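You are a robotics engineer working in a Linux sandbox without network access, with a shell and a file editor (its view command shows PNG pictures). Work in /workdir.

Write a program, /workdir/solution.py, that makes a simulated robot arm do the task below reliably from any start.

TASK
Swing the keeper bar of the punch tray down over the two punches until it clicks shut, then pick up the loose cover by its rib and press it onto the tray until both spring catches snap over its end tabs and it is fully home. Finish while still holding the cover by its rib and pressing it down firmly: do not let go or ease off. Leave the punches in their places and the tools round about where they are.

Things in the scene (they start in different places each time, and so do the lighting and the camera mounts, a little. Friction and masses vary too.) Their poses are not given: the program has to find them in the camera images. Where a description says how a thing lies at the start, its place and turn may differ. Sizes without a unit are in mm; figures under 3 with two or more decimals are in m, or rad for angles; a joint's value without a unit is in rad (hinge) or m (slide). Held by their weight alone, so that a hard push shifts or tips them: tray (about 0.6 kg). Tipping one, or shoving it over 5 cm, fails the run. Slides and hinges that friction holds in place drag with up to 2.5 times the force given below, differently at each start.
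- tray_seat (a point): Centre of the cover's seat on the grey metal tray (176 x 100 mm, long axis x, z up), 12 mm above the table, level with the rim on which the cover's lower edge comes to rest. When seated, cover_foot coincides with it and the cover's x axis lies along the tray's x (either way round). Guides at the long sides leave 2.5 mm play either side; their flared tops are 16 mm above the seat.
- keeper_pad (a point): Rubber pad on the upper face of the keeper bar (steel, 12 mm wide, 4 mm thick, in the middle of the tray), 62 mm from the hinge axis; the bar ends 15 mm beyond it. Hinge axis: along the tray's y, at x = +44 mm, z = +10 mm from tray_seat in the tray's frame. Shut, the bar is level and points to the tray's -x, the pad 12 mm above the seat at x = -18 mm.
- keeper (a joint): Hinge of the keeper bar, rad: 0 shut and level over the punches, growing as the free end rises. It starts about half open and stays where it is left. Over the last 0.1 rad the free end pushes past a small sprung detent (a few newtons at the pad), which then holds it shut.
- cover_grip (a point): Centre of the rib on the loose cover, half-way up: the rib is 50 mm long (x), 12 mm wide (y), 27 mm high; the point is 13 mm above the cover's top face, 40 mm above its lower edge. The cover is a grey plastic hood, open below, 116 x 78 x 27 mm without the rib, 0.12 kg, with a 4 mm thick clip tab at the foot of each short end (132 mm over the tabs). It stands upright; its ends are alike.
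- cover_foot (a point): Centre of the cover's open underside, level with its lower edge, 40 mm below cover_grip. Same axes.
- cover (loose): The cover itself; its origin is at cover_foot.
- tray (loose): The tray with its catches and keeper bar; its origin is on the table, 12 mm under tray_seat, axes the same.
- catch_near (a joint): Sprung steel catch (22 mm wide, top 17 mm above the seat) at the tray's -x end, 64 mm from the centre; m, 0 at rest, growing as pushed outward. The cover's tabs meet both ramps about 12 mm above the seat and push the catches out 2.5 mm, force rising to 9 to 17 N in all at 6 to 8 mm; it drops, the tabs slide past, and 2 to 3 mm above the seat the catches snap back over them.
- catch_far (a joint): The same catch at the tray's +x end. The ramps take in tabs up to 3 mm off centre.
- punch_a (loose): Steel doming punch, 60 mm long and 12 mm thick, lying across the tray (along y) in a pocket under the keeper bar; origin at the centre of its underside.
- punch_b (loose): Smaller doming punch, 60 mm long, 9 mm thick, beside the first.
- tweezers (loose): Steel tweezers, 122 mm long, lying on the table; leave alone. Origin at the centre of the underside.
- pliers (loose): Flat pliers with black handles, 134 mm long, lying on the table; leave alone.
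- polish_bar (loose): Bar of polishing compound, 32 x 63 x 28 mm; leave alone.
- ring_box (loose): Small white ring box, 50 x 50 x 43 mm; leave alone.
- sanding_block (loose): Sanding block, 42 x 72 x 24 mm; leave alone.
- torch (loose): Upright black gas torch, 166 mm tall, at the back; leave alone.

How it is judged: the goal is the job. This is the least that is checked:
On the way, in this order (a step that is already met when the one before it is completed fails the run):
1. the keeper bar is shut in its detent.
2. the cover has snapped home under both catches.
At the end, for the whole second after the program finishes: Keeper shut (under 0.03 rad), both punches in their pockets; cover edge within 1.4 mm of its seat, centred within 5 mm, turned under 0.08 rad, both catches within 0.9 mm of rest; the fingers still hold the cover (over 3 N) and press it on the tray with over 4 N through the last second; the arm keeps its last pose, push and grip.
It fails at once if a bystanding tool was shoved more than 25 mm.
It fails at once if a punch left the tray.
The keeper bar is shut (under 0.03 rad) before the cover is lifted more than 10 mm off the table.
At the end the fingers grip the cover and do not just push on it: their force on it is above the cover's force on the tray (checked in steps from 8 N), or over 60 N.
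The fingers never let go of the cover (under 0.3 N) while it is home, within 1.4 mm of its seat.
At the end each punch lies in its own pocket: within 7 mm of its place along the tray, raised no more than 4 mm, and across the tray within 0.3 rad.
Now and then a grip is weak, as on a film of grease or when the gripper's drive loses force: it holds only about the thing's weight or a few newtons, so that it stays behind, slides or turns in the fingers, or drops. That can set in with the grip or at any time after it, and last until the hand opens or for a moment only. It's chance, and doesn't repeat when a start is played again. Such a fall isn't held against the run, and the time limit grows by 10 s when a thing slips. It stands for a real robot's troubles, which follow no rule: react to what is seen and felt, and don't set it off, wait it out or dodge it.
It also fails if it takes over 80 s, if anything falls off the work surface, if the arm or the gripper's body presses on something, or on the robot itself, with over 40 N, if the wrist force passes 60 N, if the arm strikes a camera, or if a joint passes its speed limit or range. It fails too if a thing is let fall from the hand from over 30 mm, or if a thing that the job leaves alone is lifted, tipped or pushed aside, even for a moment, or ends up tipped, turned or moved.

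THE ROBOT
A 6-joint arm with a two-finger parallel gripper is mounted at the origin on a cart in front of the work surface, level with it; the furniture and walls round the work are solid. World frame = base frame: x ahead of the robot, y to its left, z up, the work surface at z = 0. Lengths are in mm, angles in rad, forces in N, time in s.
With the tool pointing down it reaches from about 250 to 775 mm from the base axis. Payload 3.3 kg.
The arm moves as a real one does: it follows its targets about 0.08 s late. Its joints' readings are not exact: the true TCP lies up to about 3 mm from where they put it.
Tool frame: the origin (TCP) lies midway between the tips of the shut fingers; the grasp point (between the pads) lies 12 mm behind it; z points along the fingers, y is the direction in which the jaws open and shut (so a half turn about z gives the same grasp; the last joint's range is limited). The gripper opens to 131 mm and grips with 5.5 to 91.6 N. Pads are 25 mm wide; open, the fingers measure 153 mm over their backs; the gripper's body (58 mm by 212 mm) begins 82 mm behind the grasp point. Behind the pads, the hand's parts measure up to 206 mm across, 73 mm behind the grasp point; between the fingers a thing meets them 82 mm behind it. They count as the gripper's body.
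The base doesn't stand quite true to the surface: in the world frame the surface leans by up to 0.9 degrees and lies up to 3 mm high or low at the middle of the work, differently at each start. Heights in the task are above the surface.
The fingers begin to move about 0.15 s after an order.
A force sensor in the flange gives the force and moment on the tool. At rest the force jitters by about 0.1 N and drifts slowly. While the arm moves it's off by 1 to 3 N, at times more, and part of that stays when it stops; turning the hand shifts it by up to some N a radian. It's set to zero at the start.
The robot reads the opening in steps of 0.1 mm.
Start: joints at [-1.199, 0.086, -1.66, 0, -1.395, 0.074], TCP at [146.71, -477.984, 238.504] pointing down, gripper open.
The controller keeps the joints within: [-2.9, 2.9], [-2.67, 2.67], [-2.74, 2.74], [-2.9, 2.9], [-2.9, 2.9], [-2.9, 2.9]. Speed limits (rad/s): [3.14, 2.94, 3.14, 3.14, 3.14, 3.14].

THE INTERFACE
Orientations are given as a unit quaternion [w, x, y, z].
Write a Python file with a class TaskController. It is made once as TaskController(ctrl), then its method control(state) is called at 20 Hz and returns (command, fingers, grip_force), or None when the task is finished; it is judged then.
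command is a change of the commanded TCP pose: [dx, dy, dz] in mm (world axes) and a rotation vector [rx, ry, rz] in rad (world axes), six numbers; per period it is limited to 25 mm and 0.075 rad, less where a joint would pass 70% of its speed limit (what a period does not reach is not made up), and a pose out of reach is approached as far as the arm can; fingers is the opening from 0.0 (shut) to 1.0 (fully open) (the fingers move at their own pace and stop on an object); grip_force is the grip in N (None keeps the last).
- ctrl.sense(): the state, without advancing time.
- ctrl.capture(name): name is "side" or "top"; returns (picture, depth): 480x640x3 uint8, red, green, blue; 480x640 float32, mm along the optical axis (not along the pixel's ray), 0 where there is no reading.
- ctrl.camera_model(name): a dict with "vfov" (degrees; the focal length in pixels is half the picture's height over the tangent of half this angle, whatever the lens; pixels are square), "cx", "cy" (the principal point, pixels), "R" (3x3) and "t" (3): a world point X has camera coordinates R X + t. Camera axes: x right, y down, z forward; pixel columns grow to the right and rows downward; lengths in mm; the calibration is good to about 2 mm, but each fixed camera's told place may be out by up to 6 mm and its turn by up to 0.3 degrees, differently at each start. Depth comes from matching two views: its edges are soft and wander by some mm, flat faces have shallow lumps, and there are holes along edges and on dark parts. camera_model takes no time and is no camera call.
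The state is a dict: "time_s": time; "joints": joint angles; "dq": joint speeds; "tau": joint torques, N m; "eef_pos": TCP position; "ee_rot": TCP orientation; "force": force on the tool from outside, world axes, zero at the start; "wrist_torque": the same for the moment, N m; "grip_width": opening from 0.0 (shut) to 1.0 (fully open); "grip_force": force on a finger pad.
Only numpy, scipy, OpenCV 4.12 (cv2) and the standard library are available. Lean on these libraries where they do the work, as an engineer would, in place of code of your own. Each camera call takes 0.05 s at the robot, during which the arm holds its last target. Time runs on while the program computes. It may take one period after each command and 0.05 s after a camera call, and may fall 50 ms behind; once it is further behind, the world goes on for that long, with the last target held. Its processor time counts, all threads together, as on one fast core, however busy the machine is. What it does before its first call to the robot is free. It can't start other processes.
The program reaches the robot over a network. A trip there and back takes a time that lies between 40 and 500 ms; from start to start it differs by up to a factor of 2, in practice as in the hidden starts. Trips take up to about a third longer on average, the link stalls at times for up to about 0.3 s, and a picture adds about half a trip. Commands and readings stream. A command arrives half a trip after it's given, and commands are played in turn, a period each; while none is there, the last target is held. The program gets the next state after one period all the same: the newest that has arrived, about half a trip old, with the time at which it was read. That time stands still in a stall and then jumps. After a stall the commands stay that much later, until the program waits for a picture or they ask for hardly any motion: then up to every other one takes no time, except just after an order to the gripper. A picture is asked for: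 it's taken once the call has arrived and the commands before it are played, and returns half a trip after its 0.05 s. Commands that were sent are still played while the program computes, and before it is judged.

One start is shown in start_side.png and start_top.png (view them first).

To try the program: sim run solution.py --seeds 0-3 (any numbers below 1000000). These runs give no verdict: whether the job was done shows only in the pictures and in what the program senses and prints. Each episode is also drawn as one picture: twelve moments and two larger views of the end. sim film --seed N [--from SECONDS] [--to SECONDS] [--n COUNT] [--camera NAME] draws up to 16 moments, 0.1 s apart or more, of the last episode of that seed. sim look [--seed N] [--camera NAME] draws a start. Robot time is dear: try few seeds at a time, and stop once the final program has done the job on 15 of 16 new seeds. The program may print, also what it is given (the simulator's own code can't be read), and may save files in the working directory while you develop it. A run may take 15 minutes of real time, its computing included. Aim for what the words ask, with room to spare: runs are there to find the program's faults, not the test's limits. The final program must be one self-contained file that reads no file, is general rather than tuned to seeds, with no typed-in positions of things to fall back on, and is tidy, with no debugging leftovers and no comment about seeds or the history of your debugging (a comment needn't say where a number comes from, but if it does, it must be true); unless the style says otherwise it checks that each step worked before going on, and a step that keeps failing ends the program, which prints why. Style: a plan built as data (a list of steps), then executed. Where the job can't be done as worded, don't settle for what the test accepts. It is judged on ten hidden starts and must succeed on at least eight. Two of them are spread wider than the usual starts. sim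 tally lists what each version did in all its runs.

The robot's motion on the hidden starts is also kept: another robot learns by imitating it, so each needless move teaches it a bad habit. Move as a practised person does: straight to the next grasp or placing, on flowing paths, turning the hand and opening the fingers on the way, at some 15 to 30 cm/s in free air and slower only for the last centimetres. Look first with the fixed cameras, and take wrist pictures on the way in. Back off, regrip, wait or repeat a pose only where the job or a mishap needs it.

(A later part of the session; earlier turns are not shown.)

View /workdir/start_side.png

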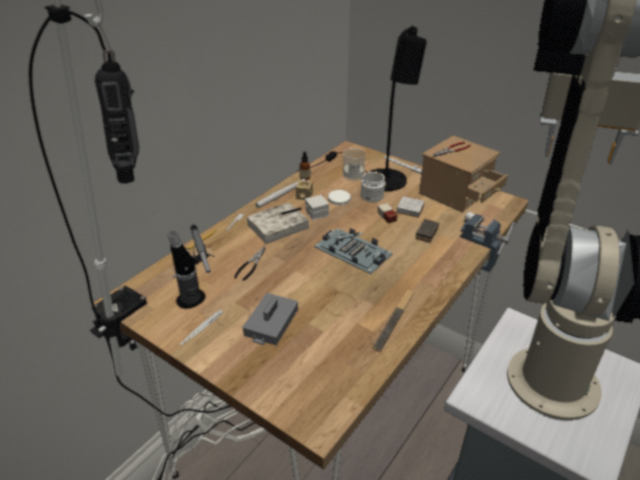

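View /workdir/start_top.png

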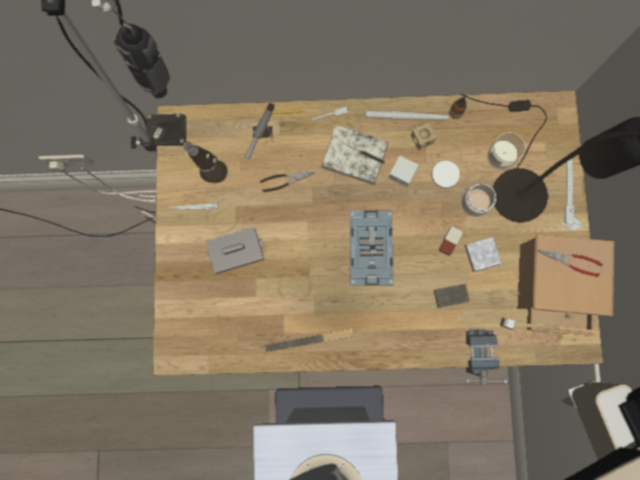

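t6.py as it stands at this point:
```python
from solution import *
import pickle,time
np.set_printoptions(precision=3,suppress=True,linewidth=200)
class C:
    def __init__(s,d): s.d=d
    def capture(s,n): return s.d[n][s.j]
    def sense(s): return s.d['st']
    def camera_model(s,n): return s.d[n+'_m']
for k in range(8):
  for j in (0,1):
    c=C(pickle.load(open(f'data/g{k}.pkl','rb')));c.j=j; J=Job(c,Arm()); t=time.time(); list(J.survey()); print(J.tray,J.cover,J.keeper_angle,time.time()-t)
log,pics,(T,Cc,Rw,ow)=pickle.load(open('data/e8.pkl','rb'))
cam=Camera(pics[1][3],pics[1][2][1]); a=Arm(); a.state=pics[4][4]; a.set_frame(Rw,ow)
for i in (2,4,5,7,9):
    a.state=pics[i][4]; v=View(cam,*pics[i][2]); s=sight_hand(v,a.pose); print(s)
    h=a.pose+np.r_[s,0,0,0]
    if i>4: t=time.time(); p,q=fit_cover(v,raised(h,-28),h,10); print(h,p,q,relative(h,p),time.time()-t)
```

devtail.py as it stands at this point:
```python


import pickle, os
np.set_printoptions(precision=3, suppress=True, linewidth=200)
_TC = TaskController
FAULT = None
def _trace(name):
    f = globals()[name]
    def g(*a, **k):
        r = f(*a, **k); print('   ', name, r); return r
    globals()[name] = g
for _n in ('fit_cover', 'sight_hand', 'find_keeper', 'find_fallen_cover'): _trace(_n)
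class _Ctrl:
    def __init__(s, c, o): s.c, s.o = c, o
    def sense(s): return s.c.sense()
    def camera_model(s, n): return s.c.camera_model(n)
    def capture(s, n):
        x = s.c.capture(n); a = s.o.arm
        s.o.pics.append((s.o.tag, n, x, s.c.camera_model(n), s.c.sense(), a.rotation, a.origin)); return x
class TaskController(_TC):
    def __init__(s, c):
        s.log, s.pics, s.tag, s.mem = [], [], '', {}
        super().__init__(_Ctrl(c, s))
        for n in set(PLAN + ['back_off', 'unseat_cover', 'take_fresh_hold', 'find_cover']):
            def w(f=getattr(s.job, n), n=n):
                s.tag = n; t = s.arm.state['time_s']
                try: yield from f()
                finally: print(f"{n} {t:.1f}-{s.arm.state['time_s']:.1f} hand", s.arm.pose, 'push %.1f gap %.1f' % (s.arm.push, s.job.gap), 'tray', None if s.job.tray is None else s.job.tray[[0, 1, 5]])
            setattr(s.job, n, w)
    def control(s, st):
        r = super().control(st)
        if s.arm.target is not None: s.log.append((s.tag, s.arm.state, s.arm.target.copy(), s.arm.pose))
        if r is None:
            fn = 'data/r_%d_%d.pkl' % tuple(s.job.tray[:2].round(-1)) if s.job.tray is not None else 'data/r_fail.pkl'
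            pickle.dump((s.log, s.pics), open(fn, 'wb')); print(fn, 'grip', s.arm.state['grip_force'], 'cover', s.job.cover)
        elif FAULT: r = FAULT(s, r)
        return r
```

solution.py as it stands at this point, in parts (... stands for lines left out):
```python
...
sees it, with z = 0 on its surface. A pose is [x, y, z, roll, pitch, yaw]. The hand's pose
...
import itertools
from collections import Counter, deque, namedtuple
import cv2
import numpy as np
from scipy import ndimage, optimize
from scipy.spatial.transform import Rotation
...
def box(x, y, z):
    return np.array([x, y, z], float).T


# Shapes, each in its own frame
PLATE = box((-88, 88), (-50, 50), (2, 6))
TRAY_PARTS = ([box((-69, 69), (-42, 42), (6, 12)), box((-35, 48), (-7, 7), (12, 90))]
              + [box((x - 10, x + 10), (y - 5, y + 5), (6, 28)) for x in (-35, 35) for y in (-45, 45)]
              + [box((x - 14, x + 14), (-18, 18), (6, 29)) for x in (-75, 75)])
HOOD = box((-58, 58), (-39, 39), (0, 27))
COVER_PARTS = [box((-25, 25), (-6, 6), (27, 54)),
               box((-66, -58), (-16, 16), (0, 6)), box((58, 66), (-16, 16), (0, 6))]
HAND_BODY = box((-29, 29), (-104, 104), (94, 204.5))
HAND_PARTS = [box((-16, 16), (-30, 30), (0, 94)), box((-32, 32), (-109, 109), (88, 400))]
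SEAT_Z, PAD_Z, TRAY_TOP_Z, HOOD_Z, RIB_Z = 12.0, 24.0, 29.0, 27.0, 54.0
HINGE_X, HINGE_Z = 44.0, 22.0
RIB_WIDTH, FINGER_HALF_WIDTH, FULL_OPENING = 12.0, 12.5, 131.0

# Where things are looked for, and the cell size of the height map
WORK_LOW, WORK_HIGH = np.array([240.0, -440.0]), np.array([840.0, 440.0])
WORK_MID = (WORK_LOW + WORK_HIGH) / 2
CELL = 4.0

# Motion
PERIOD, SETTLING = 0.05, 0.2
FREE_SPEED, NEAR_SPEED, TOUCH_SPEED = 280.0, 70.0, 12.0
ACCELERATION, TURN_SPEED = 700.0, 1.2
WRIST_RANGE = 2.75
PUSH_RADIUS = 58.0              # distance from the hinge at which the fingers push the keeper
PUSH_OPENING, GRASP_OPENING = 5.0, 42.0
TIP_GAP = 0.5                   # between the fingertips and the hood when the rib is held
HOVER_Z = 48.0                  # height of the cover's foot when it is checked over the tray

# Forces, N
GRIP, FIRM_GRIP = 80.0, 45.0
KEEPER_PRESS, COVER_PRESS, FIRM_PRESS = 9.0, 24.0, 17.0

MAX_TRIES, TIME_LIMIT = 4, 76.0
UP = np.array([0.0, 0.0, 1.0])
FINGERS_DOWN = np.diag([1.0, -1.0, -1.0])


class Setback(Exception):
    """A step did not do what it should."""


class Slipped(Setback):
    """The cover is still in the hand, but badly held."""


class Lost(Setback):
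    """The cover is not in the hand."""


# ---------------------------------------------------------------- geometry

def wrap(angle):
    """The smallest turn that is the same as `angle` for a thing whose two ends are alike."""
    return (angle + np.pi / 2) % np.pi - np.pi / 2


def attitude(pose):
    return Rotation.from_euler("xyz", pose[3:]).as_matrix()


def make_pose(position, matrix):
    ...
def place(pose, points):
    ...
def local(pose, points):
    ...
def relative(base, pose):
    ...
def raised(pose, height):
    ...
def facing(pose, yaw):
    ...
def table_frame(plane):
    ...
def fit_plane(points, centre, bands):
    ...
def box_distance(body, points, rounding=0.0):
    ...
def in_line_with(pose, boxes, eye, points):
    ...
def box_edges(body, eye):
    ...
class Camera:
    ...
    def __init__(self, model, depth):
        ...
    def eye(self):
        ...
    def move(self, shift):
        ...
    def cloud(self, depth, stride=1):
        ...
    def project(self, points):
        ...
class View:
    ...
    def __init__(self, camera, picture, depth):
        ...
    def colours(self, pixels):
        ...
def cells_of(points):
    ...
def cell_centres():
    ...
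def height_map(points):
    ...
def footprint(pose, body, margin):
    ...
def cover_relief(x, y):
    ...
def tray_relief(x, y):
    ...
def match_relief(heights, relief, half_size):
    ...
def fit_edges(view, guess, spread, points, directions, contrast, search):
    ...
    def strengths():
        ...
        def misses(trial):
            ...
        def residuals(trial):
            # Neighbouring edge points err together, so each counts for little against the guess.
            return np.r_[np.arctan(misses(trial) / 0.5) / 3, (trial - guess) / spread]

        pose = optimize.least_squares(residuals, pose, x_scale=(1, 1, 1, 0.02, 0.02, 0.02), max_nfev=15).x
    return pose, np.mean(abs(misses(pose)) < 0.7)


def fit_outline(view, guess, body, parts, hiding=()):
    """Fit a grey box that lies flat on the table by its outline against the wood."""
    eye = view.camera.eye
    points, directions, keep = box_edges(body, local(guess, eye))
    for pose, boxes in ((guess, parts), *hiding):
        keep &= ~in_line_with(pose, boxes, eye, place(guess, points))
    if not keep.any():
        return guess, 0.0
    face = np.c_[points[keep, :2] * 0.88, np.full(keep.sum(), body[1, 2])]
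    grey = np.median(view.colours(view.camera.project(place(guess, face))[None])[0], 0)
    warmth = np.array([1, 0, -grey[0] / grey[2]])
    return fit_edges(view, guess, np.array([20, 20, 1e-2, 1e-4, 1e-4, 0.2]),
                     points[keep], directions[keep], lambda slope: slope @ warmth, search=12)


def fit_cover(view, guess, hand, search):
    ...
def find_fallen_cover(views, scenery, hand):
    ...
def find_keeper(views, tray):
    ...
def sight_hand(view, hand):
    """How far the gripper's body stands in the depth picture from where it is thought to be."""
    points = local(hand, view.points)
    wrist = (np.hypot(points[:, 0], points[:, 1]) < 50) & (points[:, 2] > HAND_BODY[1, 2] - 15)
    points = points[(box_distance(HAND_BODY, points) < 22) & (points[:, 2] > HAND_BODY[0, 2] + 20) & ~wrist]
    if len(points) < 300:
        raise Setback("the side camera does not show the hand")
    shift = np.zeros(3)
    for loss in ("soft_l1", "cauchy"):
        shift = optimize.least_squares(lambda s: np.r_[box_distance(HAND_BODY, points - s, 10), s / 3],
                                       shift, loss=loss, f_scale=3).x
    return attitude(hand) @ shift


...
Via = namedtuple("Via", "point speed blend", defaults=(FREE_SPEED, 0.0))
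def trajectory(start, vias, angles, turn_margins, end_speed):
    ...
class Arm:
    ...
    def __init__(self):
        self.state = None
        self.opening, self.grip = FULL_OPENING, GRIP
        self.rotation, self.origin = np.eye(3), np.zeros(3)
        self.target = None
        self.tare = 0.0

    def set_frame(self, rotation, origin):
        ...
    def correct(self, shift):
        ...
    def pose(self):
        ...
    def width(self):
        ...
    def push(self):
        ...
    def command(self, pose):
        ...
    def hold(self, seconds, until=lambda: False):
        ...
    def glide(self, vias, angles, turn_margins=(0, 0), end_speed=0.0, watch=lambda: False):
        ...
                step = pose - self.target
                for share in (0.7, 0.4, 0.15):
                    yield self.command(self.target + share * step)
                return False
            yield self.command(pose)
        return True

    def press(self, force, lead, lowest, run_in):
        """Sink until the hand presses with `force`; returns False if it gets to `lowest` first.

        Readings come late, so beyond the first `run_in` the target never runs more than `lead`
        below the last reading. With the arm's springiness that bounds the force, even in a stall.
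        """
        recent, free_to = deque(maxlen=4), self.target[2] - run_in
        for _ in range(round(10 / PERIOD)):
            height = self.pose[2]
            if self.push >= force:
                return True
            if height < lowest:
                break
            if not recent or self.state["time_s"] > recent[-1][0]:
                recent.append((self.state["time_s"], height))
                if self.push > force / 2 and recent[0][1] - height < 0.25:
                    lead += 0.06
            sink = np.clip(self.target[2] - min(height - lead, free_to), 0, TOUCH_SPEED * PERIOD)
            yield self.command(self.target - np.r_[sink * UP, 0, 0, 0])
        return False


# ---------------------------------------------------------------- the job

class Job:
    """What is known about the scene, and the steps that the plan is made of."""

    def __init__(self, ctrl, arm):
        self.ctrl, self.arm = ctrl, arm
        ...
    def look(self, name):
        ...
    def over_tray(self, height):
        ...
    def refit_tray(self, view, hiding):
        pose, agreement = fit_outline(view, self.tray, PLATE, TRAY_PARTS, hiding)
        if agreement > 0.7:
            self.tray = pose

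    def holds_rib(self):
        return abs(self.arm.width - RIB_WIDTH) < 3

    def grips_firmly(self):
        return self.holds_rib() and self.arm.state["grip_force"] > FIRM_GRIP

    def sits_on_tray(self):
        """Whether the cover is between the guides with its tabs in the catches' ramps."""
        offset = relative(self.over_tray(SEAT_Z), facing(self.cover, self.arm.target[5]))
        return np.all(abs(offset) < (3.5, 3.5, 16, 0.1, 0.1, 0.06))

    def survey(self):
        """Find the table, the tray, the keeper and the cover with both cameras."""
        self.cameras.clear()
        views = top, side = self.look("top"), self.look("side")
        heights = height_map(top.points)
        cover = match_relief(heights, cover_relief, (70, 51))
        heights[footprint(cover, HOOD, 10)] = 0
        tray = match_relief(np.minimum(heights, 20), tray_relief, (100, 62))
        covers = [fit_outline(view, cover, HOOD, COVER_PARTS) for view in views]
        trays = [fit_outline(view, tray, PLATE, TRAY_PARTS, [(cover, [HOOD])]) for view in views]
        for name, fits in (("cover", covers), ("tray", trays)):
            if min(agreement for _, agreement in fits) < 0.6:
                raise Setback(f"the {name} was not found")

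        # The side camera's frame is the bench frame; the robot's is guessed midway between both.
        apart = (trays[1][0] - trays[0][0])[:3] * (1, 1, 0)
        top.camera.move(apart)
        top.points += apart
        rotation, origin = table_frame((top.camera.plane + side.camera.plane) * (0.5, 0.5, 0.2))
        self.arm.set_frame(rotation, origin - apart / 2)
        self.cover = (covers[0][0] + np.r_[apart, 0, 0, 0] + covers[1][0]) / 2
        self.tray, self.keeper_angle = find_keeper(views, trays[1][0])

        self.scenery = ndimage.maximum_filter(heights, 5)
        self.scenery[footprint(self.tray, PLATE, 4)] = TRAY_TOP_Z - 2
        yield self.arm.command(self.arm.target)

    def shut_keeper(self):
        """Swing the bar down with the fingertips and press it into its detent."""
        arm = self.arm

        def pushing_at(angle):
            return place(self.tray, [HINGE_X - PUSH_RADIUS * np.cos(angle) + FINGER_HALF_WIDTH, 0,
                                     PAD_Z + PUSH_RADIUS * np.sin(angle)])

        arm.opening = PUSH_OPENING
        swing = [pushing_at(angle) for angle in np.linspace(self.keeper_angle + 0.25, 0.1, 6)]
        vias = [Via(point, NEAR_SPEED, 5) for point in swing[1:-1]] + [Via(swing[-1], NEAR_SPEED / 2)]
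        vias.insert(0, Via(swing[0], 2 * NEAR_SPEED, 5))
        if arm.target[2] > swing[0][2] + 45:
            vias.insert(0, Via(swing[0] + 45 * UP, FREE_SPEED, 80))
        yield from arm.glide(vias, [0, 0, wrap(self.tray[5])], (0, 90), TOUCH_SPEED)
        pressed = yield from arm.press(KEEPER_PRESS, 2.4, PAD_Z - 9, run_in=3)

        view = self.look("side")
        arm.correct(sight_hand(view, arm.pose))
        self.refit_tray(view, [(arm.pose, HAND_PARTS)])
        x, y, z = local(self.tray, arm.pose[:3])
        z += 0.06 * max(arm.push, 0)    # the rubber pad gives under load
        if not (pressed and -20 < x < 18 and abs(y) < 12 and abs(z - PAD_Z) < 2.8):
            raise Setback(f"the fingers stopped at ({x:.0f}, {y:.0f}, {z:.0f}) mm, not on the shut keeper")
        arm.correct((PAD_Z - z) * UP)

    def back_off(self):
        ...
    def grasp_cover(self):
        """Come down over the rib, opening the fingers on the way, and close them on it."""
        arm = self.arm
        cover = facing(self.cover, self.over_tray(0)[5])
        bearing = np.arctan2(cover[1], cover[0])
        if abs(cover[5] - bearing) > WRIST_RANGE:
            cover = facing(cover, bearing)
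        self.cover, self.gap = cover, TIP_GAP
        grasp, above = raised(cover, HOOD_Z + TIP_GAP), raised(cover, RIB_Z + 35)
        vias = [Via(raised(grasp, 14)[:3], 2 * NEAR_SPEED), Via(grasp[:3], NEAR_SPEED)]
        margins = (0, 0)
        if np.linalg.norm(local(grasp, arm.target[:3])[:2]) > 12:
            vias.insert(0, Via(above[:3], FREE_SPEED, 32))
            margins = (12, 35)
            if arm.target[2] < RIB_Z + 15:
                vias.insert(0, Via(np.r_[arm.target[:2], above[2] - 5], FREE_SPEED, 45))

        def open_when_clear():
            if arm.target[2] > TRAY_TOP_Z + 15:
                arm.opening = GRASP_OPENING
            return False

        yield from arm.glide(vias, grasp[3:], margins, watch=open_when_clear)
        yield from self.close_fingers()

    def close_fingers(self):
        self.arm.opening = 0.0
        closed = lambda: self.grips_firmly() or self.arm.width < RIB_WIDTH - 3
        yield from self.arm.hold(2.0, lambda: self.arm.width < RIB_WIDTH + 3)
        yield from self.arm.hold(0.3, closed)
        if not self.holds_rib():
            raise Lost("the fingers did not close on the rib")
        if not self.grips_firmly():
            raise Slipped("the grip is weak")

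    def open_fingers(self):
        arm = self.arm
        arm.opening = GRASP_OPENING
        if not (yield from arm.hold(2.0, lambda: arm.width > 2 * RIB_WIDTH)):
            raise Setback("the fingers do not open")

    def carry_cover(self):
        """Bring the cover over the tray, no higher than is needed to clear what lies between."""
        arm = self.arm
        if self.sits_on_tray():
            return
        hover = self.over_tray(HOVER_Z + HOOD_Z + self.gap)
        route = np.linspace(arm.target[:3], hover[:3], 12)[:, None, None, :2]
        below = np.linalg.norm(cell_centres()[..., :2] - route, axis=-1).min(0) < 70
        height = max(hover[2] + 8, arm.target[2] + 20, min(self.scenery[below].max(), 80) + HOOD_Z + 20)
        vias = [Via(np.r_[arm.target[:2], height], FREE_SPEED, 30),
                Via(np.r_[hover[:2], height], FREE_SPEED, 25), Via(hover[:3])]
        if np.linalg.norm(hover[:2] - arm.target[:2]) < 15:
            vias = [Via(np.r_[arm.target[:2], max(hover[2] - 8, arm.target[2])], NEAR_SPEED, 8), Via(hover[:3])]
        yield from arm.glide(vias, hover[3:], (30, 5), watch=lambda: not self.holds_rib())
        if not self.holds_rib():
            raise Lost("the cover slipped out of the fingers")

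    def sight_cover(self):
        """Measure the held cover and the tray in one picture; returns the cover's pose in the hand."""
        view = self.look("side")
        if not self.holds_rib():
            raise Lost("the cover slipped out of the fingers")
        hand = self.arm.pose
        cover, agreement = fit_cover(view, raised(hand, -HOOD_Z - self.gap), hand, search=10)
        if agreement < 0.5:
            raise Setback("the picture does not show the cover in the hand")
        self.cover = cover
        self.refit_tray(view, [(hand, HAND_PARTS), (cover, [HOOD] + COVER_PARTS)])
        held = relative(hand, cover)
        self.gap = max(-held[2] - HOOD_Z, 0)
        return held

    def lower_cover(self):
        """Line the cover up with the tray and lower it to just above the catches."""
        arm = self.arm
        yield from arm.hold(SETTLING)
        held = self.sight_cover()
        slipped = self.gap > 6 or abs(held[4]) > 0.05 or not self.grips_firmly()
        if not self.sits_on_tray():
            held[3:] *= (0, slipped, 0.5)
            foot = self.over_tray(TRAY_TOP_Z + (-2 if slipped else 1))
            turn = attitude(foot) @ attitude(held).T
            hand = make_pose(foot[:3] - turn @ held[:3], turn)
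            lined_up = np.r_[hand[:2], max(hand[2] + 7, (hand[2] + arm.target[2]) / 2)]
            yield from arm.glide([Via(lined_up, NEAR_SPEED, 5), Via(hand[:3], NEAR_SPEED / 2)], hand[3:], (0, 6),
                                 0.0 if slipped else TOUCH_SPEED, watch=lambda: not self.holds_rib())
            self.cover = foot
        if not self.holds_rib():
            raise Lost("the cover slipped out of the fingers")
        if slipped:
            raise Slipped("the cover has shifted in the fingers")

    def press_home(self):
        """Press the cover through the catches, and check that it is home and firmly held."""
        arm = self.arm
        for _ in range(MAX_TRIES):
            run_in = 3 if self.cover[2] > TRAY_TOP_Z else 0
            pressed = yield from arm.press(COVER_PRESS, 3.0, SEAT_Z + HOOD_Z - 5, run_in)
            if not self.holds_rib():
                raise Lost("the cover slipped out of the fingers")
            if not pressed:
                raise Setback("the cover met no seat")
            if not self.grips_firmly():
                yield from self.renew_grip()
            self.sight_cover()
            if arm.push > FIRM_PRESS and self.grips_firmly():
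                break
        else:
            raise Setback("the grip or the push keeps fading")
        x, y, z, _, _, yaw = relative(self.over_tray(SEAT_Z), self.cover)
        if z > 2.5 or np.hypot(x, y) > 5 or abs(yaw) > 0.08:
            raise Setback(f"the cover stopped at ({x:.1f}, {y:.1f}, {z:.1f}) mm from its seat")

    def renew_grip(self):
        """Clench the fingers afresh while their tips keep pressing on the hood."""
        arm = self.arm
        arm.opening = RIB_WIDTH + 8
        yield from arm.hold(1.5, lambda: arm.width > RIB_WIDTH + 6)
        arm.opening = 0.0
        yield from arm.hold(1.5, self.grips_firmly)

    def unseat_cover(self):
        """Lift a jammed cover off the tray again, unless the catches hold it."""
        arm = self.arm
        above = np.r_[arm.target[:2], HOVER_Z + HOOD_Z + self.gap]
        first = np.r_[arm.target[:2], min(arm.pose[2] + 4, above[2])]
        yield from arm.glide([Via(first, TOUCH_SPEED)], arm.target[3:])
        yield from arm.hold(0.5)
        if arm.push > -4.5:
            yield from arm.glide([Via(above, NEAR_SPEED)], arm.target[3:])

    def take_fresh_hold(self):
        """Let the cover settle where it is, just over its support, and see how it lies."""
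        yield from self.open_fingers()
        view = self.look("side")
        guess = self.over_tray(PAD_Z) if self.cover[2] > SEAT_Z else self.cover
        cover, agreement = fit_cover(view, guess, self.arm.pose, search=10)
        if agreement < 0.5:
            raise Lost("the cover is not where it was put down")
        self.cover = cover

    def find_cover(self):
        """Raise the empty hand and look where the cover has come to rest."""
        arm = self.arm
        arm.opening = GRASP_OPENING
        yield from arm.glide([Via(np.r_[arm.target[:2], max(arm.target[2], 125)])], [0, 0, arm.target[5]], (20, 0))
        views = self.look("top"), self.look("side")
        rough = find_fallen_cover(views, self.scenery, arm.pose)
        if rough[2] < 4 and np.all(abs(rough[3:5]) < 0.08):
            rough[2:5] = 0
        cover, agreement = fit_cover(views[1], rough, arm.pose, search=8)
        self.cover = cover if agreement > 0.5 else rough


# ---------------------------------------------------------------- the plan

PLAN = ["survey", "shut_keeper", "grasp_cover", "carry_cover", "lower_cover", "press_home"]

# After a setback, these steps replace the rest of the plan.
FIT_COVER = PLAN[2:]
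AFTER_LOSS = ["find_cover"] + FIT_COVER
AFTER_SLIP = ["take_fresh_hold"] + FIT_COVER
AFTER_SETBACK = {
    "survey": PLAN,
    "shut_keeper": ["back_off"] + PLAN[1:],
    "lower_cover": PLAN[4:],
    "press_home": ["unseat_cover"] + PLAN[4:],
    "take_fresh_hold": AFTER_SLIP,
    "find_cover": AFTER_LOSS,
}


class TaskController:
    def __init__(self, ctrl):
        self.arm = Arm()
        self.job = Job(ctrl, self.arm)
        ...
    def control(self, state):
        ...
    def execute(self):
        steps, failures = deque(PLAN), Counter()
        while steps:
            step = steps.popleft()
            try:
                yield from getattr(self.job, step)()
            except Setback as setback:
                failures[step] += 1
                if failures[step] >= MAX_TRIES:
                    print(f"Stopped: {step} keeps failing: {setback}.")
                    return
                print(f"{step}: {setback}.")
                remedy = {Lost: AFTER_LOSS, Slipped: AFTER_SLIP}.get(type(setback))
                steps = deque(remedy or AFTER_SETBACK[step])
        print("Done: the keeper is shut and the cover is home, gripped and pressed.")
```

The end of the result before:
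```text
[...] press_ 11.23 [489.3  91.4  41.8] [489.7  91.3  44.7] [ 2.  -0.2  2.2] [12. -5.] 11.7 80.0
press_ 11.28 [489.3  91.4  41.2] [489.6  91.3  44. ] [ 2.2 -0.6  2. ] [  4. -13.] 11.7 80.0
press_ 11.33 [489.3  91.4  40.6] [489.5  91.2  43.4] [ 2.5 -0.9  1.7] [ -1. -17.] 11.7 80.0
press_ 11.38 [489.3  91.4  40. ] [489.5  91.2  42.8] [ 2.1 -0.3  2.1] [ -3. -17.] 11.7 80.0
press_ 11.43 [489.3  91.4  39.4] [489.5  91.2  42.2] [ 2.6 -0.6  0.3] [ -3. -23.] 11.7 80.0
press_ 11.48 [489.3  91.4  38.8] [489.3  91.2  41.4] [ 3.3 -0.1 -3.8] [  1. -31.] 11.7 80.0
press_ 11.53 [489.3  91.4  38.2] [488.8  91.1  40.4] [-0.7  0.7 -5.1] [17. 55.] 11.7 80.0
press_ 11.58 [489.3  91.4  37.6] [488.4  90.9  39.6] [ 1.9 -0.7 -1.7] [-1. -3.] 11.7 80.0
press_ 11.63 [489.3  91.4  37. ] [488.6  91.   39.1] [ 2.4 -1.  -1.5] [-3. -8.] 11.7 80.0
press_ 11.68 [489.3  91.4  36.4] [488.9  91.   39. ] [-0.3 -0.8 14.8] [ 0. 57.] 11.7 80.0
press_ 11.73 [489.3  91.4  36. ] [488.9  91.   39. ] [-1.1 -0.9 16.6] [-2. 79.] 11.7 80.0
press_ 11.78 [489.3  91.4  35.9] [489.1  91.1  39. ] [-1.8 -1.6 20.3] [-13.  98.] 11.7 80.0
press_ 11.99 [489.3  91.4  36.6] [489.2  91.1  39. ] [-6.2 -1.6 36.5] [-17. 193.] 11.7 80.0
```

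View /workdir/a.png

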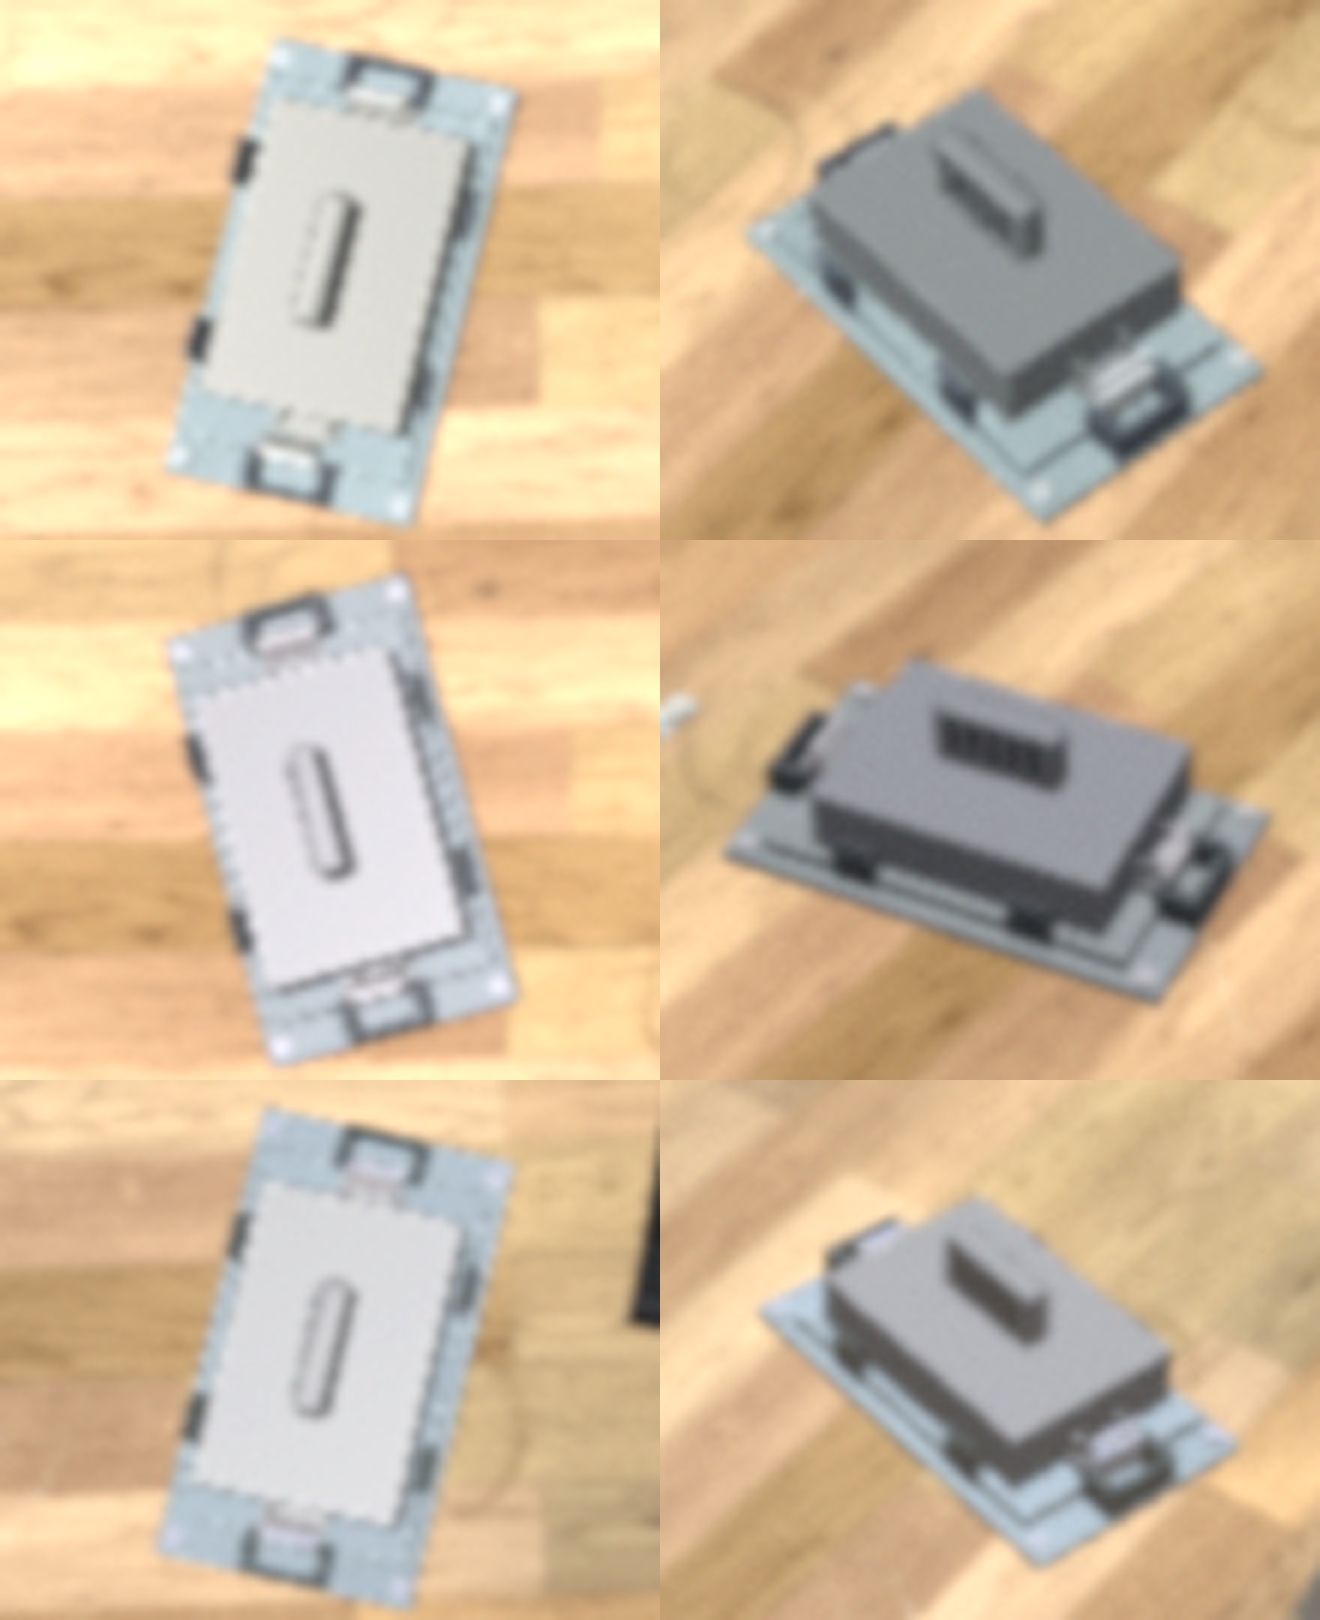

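```bash
cd /workdir; python3 - <<'E'
s=open('solution.py').read()
def R(a,b):
    global s
    assert s.count(a)==1,a
    s=s.replace(a,b)
def between(a,b,new):
    global s
    i=s.index(a); j=s.index(b,i); s=s[:i]+new+s[j:]
R("KEEPER_PRESS, COVER_PRESS, FIRM_PRESS = 9.0, 24.0, 17.0","KEEPER_PRESS, LIGHT_PRESS, FIRM_PRESS = 10.0, 4.0, 24.0")
R("MAX_TRIES, TIME_LIMIT = 4,","MAX_TRIES, TIME_LIMIT = 5,")
R('''    """The cover is not in the hand."""
''','''    """The cover is not in the hand."""


class Jammed(Setback):
    """The cover has stopped short of its seat."""


class OffCentre(Setback):
    """The cover is on its seat, but a catch may stand beside its tab."""
''')
R("def fit_outline(view, guess, body, parts, hiding=()):","def fit_outline(view, guess, body, parts, hiding=(), search=22):")
R("lambda slope: slope @ warmth, search=12)","lambda slope: slope @ warmth, search)")
R("np.array([20, 20, 1e-2","np.array([30, 30, 1e-2")
R("PLATE, TRAY_PARTS, hiding)","PLATE, TRAY_PARTS, hiding, search=12)")
between("    def press(self, force","# ---------------------------------------------------------------- the job",'''    def sink(self, until, lead, lowest, run_in=0.0):
        """Go down slowly until a condition holds; returns False if the hand gets to `lowest` first.

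        Readings come late, so beyond the first `run_in` the target never runs more than `lead`
        below the last reading. With the arm's springiness that bounds the force, even in a stall.
        """
        recent, free_to = deque(maxlen=3), self.target[2] - run_in
        self.stopped = False
        for _ in range(round(10 / PERIOD)):
            height = self.pose[2]
            if not recent or self.state["time_s"] > recent[-1][0]:
                recent.append((self.state["time_s"], height))
                self.stopped = len(recent) == recent.maxlen and abs(recent[0][1] - height) < 0.25
                if self.stopped and self.target[2] < height - lead + 0.1:
                    lead += 0.05
            if until():
                return True
            if height < lowest:
                break
            drop = np.clip(self.target[2] - min(height - lead, free_to), 0, TOUCH_SPEED * PERIOD)
            yield self.command(self.target - np.r_[drop * UP, 0, 0, 0])
        return False


''')
R("        self.tare = 0.0\n","        self.tare = 0.0\n        self.stopped = False\n")
R("arm.press(KEEPER_PRESS, 2.4, PAD_Z - 9, run_in=3)","arm.sink(lambda: arm.push > KEEPER_PRESS, 2.3, PAD_Z - 9, run_in=3)")
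R("if not (pressed and -20","if not (pressed and arm.push > KEEPER_PRESS - 2 and -20")
R("(3.5, 3.5, 16, 0.1, 0.1, 0.06)","(2.8, 3, 16, 0.1, 0.1, 0.06)")
between("        for name, fits in ((\"cover\"","        top.camera.move","""        if trays[1][1] < 0.5:
            raise Setback("the tray was not found")
        if max(covers[0][1], covers[1][1]) < 0.5:
            raise Setback("the cover was not found")

        # The side camera's frame is the bench frame; the robot's is guessed midway between both.
        apart = (trays[1][0] - trays[0][0])[:3] * (1, 1, 0) * (trays[0][1] > 0.5)
""")
R("        self.cover = (covers[0][0] + np.r_[apart, 0, 0, 0] + covers[1][0]) / 2\n","""        covers[0][0][:3] += apart
        self.cover = np.mean([pose for pose, agreement in covers if agreement >= 0.5], 0)
""")
between("        vias = [Via(raised(grasp, 14)","        def open_when_clear","""        vias, margins = [Via(grasp[:3], NEAR_SPEED)], (0, 0)
        x, y, z = local(grasp, arm.target[:3])
        if np.hypot(x, y) > 12 or z > 25:
            vias.insert(0, Via(raised(grasp, 14)[:3], 2 * NEAR_SPEED))
            margins = (0, 30)
        if np.hypot(x, y) > 12:
            vias.insert(0, Via(above[:3], FREE_SPEED, 32))
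            if arm.target[2] < above[2] - 20:
                vias.insert(0, Via(np.r_[arm.target[:2], above[2] - 5], FREE_SPEED, 45))
                margins = (12, 35)

""")
between("    def close_fingers(self):","    def open_fingers",'''    def close_fingers(self):
        arm = self.arm
        arm.opening = 0.0
        yield from arm.hold(2.0, lambda: arm.width < RIB_WIDTH + 3)
        yield from arm.hold(0.4, lambda: self.grips_firmly() or not self.holds_rib())
        if not self.holds_rib():
            raise Lost("the fingers did not close on the rib")
        if not self.grips_firmly():
            raise Slipped("the grip is weak")

''')
R("""    def sits_on_tray(self):""","""    def check_held(self):
        if not self.holds_rib():
            raise Lost("the cover slipped out of the fingers")

    def sits_on_tray(self):""")
between("        yield from arm.glide(vias, hover[3:], (30, 5)","    def unseat_cover",'''        yield from arm.glide(vias, hover[3:], (30, 5), watch=lambda: not self.holds_rib())
        self.check_held()

    def sight_cover(self):
        """Measure the held cover and the tray in one picture; returns the cover's pose in the hand."""
        view = self.look("side")
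        self.check_held()
        hand = self.arm.pose
        for gap in (self.gap, 15):
            cover, agreement = fit_cover(view, raised(hand, -HOOD_Z - gap), hand, search=10)
            if agreement > 0.5:
                break
        else:
            raise Setback("the picture does not show the cover in the hand")
        self.cover = cover
        self.refit_tray(view, [(hand, HAND_PARTS), (cover, [HOOD] + COVER_PARTS)])
        held = relative(hand, cover)
        self.gap = max(-held[2] - HOOD_Z, 0)
        return held

    def sight_seating(self):
        """Check that the cover is down on its seat; returns how far it is off centre lengthwise."""
        self.sight_cover()
        seat = self.over_tray(SEAT_Z)
        height, _, _, yaw = relative(seat, self.cover)[2:]
        # On the seat its height is known, which settles its place along the line of sight.
        ray = self.cover[:3] - self.cameras["side"].eye
        x, y, _ = local(seat, self.cover[:3] - ray * height / ray[2])
        if height > 3 or abs(y) > 4.5 or abs(yaw) > 0.07:
            raise Jammed(f"the cover stopped {height:.1f} mm above its seat, {y:.1f} mm to the side")
        return x

    def lower_cover(self):
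        """Line the cover up with the tray and lower it to just above the catches."""
        arm = self.arm
        yield from arm.hold(SETTLING)
        held = self.sight_cover()
        slipped = self.gap > 6 or abs(held[4]) > 0.05 or not self.grips_firmly()
        if not self.sits_on_tray():
            arm.tare = arm.state["force"][2]
            held[3:] *= (0, slipped, 0.5)
            foot = self.over_tray(TRAY_TOP_Z + (-2 if slipped else 1))
            turn = attitude(foot) @ attitude(held).T
            hand = make_pose(foot[:3] - turn @ held[:3], turn)
            lined_up = np.r_[hand[:2], max(hand[2] + 7, (hand[2] + arm.target[2]) / 2)]
            yield from arm.glide([Via(lined_up, NEAR_SPEED, 5), Via(hand[:3], NEAR_SPEED / 2)], hand[3:], (0, 6),
                                 0.0 if slipped else TOUCH_SPEED, watch=lambda: not self.holds_rib())
            self.cover = foot
        self.check_held()
        if slipped:
            raise Slipped("the cover has shifted in the fingers")

    def snap_cover(self):
        """Push the tabs through the catches and land the cover lightly on its seat."""
        arm = self.arm

        def foot():
            return arm.target[2] - HOOD_Z - self.gap

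        def weak_above_ramps():
            return foot() > RAMP_Z - 2 and not self.grips_firmly()

        yield from arm.sink(lambda: foot() < SEAT_Z + 1.2 or arm.push > FIRM_PRESS or weak_above_ramps(),
                            3.0, LOWEST_GRIP_Z, run_in=3 if foot() > TRAY_TOP_Z else 0)
        self.check_held()
        if weak_above_ramps():
            raise Slipped("the grip is weak")
        yield from self.press(lambda: arm.push > LIGHT_PRESS and arm.stopped, 1.0)

    def press(self, until, lead):
        landed = yield from self.arm.sink(until, lead, LOWEST_GRIP_Z)
        self.check_held()
        if not landed:
            raise Jammed("the cover met no seat")

    def centre_cover(self):
        """The catch that snaps last can shove the tray aside: slide the tab back under it."""
        arm = self.arm
        try:
            offset = self.sight_seating()
        except Jammed:
            return      # the firm press that follows may yet bring it home
        if abs(offset) > 1.0 and self.grips_firmly():
            along = attitude(self.over_tray(0))[:, 0]
            yield from arm.glide([Via(arm.target[:3] - np.clip(offset, -5, 5) * along, TOUCH_SPEED)], arm.target[3:])
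            yield from arm.hold(SETTLING)

    def press_home(self):
        """Press firmly, and check that the cover is home and firmly held."""
        arm = self.arm
        yield from self.press(lambda: arm.push > FIRM_PRESS, 2.7)
        if not self.grips_firmly():
            yield from self.renew_grip()
        offset = self.sight_seating()
        if arm.push < 0.75 * FIRM_PRESS or not self.grips_firmly():
            raise Setback("the grip or the push has faded")
        if abs(offset) > 1.9:
            raise OffCentre(f"the cover is {offset:.1f} mm off centre")

    def renew_grip(self):
        """Clench the fingers afresh while their tips keep pressing on the hood."""
        arm = self.arm
        arm.opening = RIB_WIDTH + 14
        yield from arm.hold(1.5, lambda: arm.width > RIB_WIDTH + 10)
        arm.opening = 0.0
        yield from arm.hold(1.5, self.grips_firmly)

    def ease_push(self):
        """Lighten the push, keeping the grip, so that the cover can slide on its seat."""
        arm = self.arm
        yield from arm.glide([Via(np.r_[arm.target[:2], arm.pose[2] - 0.5], TOUCH_SPEED)], arm.target[3:])
        yield from arm.hold(1.0, lambda: arm.push < 2 * LIGHT_PRESS)

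''')
R("""        guess = self.over_tray(PAD_Z) if self.cover[2] > SEAT_Z else self.cover
        cover, agreement = fit_cover(view, guess,""","""        cover, agreement = fit_cover(view, self.cover,""")
R("SEAT_Z, PAD_Z, TRAY_TOP_Z, HOOD_Z, RIB_Z = 12.0, 24.0, 29.0, 27.0, 54.0","SEAT_Z, PAD_Z, RAMP_Z, TRAY_TOP_Z = 12.0, 24.0, 24.0, 29.0\nHOOD_Z, RIB_Z = 27.0, 54.0")
R("\n# Forces, N","LOWEST_GRIP_Z = SEAT_Z + HOOD_Z - 5\n\n# Forces, N")
between('PLAN = [','class TaskController','''PLAN = ["survey", "shut_keeper", "grasp_cover", "carry_cover", "lower_cover",
        "snap_cover", "centre_cover", "press_home"]

# For each kind of setback: the step that mends it, and the step at which the plan is taken up again.
REMEDIES = {
    Missed: ("back_off", "shut_keeper"),
    Lost: ("find_cover", "grasp_cover"),
    Slipped: ("take_fresh_hold", "grasp_cover"),
    Jammed: ("unseat_cover", "lower_cover"),
    OffCentre: ("ease_push", "centre_cover"),
}


''')
R('''class Slipped(Setback):''','''class Missed(Setback):
    """The fingers did not shut the keeper."""


class Slipped(Setback):''')
R('"""A step did not do what it should."""','"""A step did not do what it should. Unless there is a remedy, it is simply tried again."""')
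R('raise Setback(f"the fingers stopped','raise Missed(f"the fingers stopped')
R('raise Setback("the side camera does not show the hand")','raise Missed("the side camera does not show the hand")')
R("""                remedy = {Lost: AFTER_LOSS, Slipped: AFTER_SLIP}.get(type(setback))
                steps = deque(remedy or AFTER_SETBACK[step])
""","""                if type(setback) in REMEDIES:
                    remedy, resume = REMEDIES[type(setback)]
                    steps = deque([remedy] + PLAN[PLAN.index(resume):])
                else:
                    steps.appendleft(step)
""")
open('solution.py','w').write(s)
d=open('devtail.py').read()
d=d.replace("'back_off', ","'back_off', 'ease_push', ").replace("class _Ctrl:","""_ss = Job.sight_seating
def _ss2(s):
    x = _ss(s); print('    seating x %.2f' % x); return x
Job.sight_seating = _ss2
class _Ctrl:""")
open('devtail.py','w').write(d)
E
python3 t6.py | head -16; cat solution.py devtail.py > dev.py; sim run dev.py --seeds 2-5 | grep -v -e sight_hand -e survey -e find_keeper
```

```text
[575.924 109.925  -0.     -0.      0.      0.137] [ 549.59  -156.93    -0.       0.      -0.       0.971] 0.7000000000000001 0.22429108619689941
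[575.93  109.872  -0.     -0.      0.      0.136] [ 549.604 -157.03    -0.       0.      -0.       0.97 ] 0.64 0.2150733470916748
[499.949 239.021  -0.      0.      0.     -0.243] [556.234 -51.728  -0.     -0.      0.     -1.092] 0.7000000000000001 0.21764659881591797
[499.966 238.973  -0.      0.      0.     -0.244] [556.302 -51.859  -0.     -0.      0.     -1.092] 0.74 0.25995326042175293
[530.189 213.766  -0.      0.      0.      0.256] [449.036 -75.369   0.      0.     -0.      1.457] 0.64 0.20503807067871094
[530.306 213.785  -0.      0.      0.      0.257] [449.182 -75.402   0.      0.     -0.      1.458] 0.64 0.19742321968078613
[489.406  89.97   -0.      0.      0.     -0.251] [593.611 -73.708  -0.      0.      0.     -0.069] 0.64 0.2029259204864502
[489.27   90.012  -0.      0.      0.     -0.252] [593.376 -73.474  -0.      0.      0.     -0.069] 0.62 0.20199990272521973
[ 535.28  -180.242   -0.      -0.       0.       0.265] [602.166 219.023  -0.      0.      0.     -0.572] 0.62 0.20575714111328125
[ 535.021 -179.563   -0.      -0.       0.       0.267] [601.876 219.541  -0.      0.      0.     -0.573] 0.62 0.19808745384216309
[468.741 115.966  -0.      0.      0.     -0.037] [ 495.416 -135.093   -0.      -0.       0.      -0.872] 0.8 0.2046060562133789
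[468.626 116.161  -0.      0.      0.     -0.038] [ 495.294 -134.946    0.      -0.       0.      -0.87 ] 0.8 0.20425653457641602
[521.631 227.602  -0.      0.      0.     -0.078] [562.594 -38.811  -0.     -0.      0.     -1.472] 0.8200000000000001 0.20284533500671387
[521.865 227.436  -0.      0.      0.     -0.079] [562.722 -38.953  -0.     -0.      0.     -1.471] 0.8 0.20453786849975586
[569.794 128.638  -0.      0.      0.     -0.183] [509.049 -23.084  -0.     -0.      0.     -1.13 ] 0.76 0.21202397346496582
[569.631 128.771  -0.      0.      0.     -0.183] [508.831 -23.009  -0.     -0.      0.     -1.131] 0.76 0.2109239101409912
seed 2: ran (16.63 s, 0.58 s of it while the program computed)
  peaks (forces smoothed over 0.04 s; joint_speed as a share of its limit): {'wrist_N': 37.15, 'joint_speed': 0.25}
  printed:
    shut_keeper 0.7-6.2 hand [505.881 245.928  22.909   0.     -0.001  -0.243] push 18.2 gap 0.5 tray [500.531 238.785  -0.244]
    grasp_cover 6.2-9.0 hand [556.113 -52.544  27.653  -0.001  -0.001  -1.093] push 2.8 gap 0.5 tray [500.531 238.785  -0.244]
    carry_cover 9.0-10.9 hand [499.981 236.629  84.066   0.002  -0.001  -0.246] push 0.2 gap 0.5 tray [500.531 238.785  -0.244]
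        fit_cover (array([499.507, 239.007,  48.735,  -0.004,  -0.001,  -0.241]), np.float64(0.9477611940298507))
    lower_cover 10.9-11.7 hand [502.122 239.724  64.579   0.001  -0.002  -0.243] push 0.1 gap 0.7 tray [500.577 238.706  -0.244]
    snap_cover 11.7-14.1 hand [502.18  238.559  38.914  -0.     -0.001  -0.245] push 5.5 gap 0.7 tray [500.577 238.706  -0.244]
        fit_cover (array([501.084, 238.911,  11.357,  -0.004,  -0.   ,  -0.232]), np.float64(0.7461538461538462))
        seating x -1.89
    centre_cover 14.1-14.8 hand [503.077 238.478  38.854  -0.     -0.001  -0.243] push 21.9 gap 0.5 tray [502.302 237.993  -0.242]
        fit_cover (array([502.37 , 238.882,  10.994,  -0.003,  -0.002,  -0.233]), np.float64(0.7230769230769231))
        seating x -0.91
    press_home 14.8-15.2 hand [503.346 238.524  38.818  -0.     -0.001  -0.243] push 36.8 gap 0.8 tray [502.296 237.981  -0.242]
    Done: the keeper is shut and the cover is home, gripped and pressed.
    data/r_500_240.pkl grip 79.91111040115356 cover [502.37  238.882  10.994  -0.003  -0.002  -0.233]
seed 3: ran (16.45 s, 0.54 s of it while the program computed)
  peaks (forces smoothed over 0.04 s; joint_speed as a share of its limit): {'wrist_N': 42.24, 'joint_speed': 0.55}
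  printed:
    shut_keeper 0.6-6.1 hand [532.595 214.464  23.077  -0.     -0.002   0.257] push 15.4 gap 0.5 tray [530.312 213.813   0.257]
    grasp_cover 6.1-8.9 hand [449.154 -75.742  27.863   0.     -0.001   1.458] push 1.6 gap 0.5 tray [530.312 213.813   0.257]
    carry_cover 8.9-11.0 hand [528.464 204.636  84.68    0.005  -0.004   0.268] push -1.5 gap 0.5 tray [530.312 213.813   0.257]
        fit_cover (array([532.725, 212.387,  48.16 ,  -0.002,  -0.002,   0.259]), np.float64(0.8345864661654135))
    lower_cover 11.0-11.9 hand [528.991 214.484  65.438   0.     -0.003   0.255] push -0.3 gap 1.1 tray [530.283 213.789   0.257]
    snap_cover 11.9-13.8 hand [527.601 213.899  41.815  -0.     -0.001   0.255] push 8.7 gap 1.1 tray [530.283 213.789   0.257]
        fit_cover (array([530.31 , 213.508,  13.539,  -0.003,  -0.001,   0.262]), np.float64(0.9015151515151515))
        seating x -2.77
    centre_cover 13.8-14.6 hand [529.573 214.732  41.455  -0.001  -0.002   0.256] push 22.6 gap 1.3 tray [533.65  214.585   0.26 ]
        fit_cover (array([532.513, 214.191,  12.939,  -0.003,  -0.002,   0.261]), np.float64(0.8787878787878788))
        seating x -0.66
    press_home 14.6-14.9 hand [529.726 214.788  41.409  -0.001  -0.002   0.256] push 41.6 gap 1.5 tray [533.554 214.586   0.259]
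    Done: the keeper is shut and the cover is home, gripped and pressed.
    data/r_530_210.pkl grip 80.0513219833374 cover [532.513 214.191  12.939  -0.003  -0.002   0.261]
seed 4: ran (16.44 s, 0.72 s of it while the program computed)
  peaks (forces smoothed over 0.04 s; joint_speed as a share of its limit): {'wrist_N': 35.47, 'joint_speed': 0.27}
  printed:
    shut_keeper 0.6-5.3 hand [490.652  92.033  22.864  -0.     -0.     -0.251] push 18.9 gap 0.5 tray [489.345  90.363  -0.251]
    grasp_cover 5.3-7.6 hand [593.377 -73.679  27.705  -0.     -0.     -0.069] push 2.7 gap 0.5 tray [489.345  90.363  -0.251]
    carry_cover 7.6-8.3 hand [589.642 -64.452  84.791   0.     -0.01   -0.088] push 1.9 gap 0.5 tray [489.345  90.363  -0.251]
    carry_cover: the cover slipped out of the fingers.
        find_fallen_cover [591.633 -77.079  -1.448  -0.012  -0.017   3.097]
        fit_cover (array([591.581, -76.563,  -0.046,   0.005,   0.   ,   3.093]), np.float64(0.9714285714285714))
    find_cover 8.3-9.1 hand [581.699 -54.342 127.04   -0.     -0.004  -0.089] push 0.0 gap 0.5 tray [489.345  90.363  -0.251]
    grasp_cover 9.1-10.5 hand [591.634 -76.623  27.774  -0.005  -0.001  -0.048] push 6.3 gap 0.5 tray [489.345  90.363  -0.251]
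    carry_cover 10.5-12.0 hand [491.136  87.68   84.116  -0.001  -0.003  -0.248] push -0.8 gap 0.5 tray [489.345  90.363  -0.251]
        fit_cover (array([488.928,  89.7  ,  49.67 ,  -0.   ,  -0.002,  -0.245]), np.float64(0.8161764705882353))
    lower_cover 12.0-12.9 hand [489.613  90.007  61.549  -0.     -0.     -0.254] push -1.3 gap 0.0 tray [489.164  90.251  -0.251]
    snap_cover 12.9-14.6 hand [489.866  90.187  42.887  -0.     -0.001  -0.254] push 34.6 gap 0.0 tray [489.164  90.251  -0.251]
        fit_cover (array([490.212,  88.788,  10.423,  -0.003,  -0.001,  -0.242]), np.float64(0.8740740740740741))
        seating x 0.09
    centre_cover 14.6-14.7 hand [489.871  90.197  42.88   -0.     -0.001  -0.254] push 35.4 gap 5.5 tray [489.145  90.144  -0.249]
        fit_cover (array([489.869,  89.321,  11.   ,  -0.002,  -0.001,  -0.242]), np.float64(0.875))
        seating x 0.10
    press_home 14.7-15.0 hand [489.859  90.171  42.857  -0.     -0.001  -0.254] push 35.3 gap 4.9 tray [489.136  90.138  -0.249]
    Done: the keeper is shut and the cover is home, gripped and pressed.
    data/r_490_90.pkl grip 80.00627875328064 cover [489.869  89.321  11.     -0.002  -0.001  -0.242]
seed 5: ran (14.77 s, 0.49 s of it while the program computed)
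  peaks (forces smoothed over 0.04 s; joint_speed as a share of its limit): {'wrist_N': 33.93, 'joint_speed': 0.23}
  printed:
    shut_keeper 0.6-5.7 hand [470.263 120.579  22.834   0.     -0.001  -0.038] push 19.4 gap 0.5 tray [468.662 116.211  -0.039]
    grasp_cover 5.7-8.2 hand [ 495.18  -135.078   27.606   -0.      -0.      -0.871] push 1.1 gap 0.5 tray [468.662 116.211  -0.039]
    carry_cover 8.2-10.0 hand [468.086 114.292  83.165  -0.     -0.002  -0.039] push 0.3 gap 0.5 tray [468.662 116.211  -0.039]
        fit_cover (array([467.485, 113.855,  49.464,  -0.001,  -0.004,  -0.031]), np.float64(0.9015151515151515))
    lower_cover 10.0-10.8 hand [471.253 117.597  62.144  -0.     -0.001  -0.043] push -0.8 gap 0.2 tray [468.594 116.24   -0.038]
    snap_cover 10.8-12.8 hand [470.8   118.329  39.072   0.     -0.001  -0.042] push 9.0 gap 0.2 tray [468.594 116.24   -0.038]
        fit_cover (array([468.884, 115.938,  11.485,  -0.   ,  -0.002,  -0.032]), np.float64(0.8740740740740741))
        seating x -0.16
    centre_cover 12.8-13.0 hand [470.792 118.333  39.062   0.     -0.001  -0.042] push 10.1 gap 0.6 tray [468.731 116.092  -0.037]
        fit_cover (array([469.072, 115.546,  11.25 ,  -0.001,  -0.003,  -0.035]), np.float64(0.889763779527559))
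        seating x -0.16
    press_home 13.0-13.4 hand [470.8   118.315  39.005  -0.     -0.001  -0.042] push 34.2 gap 0.8 tray [468.796 116.083  -0.036]
    Done: the keeper is shut and the cover is home, gripped and pressed.
    data/r_470_120.pkl grip 79.95537400245667 cover [469.072 115.546  11.25   -0.001  -0.003  -0.035]
seed 2 drawn, picture: /workdir/pics/film_20_2.png
seed 3 drawn, picture: /workdir/pics/film_20_3.png
seed 4 drawn, picture: /workdir/pics/film_20_4.png
seed 5 drawn, picture: /workdir/pics/film_20_5.png
4 run
```

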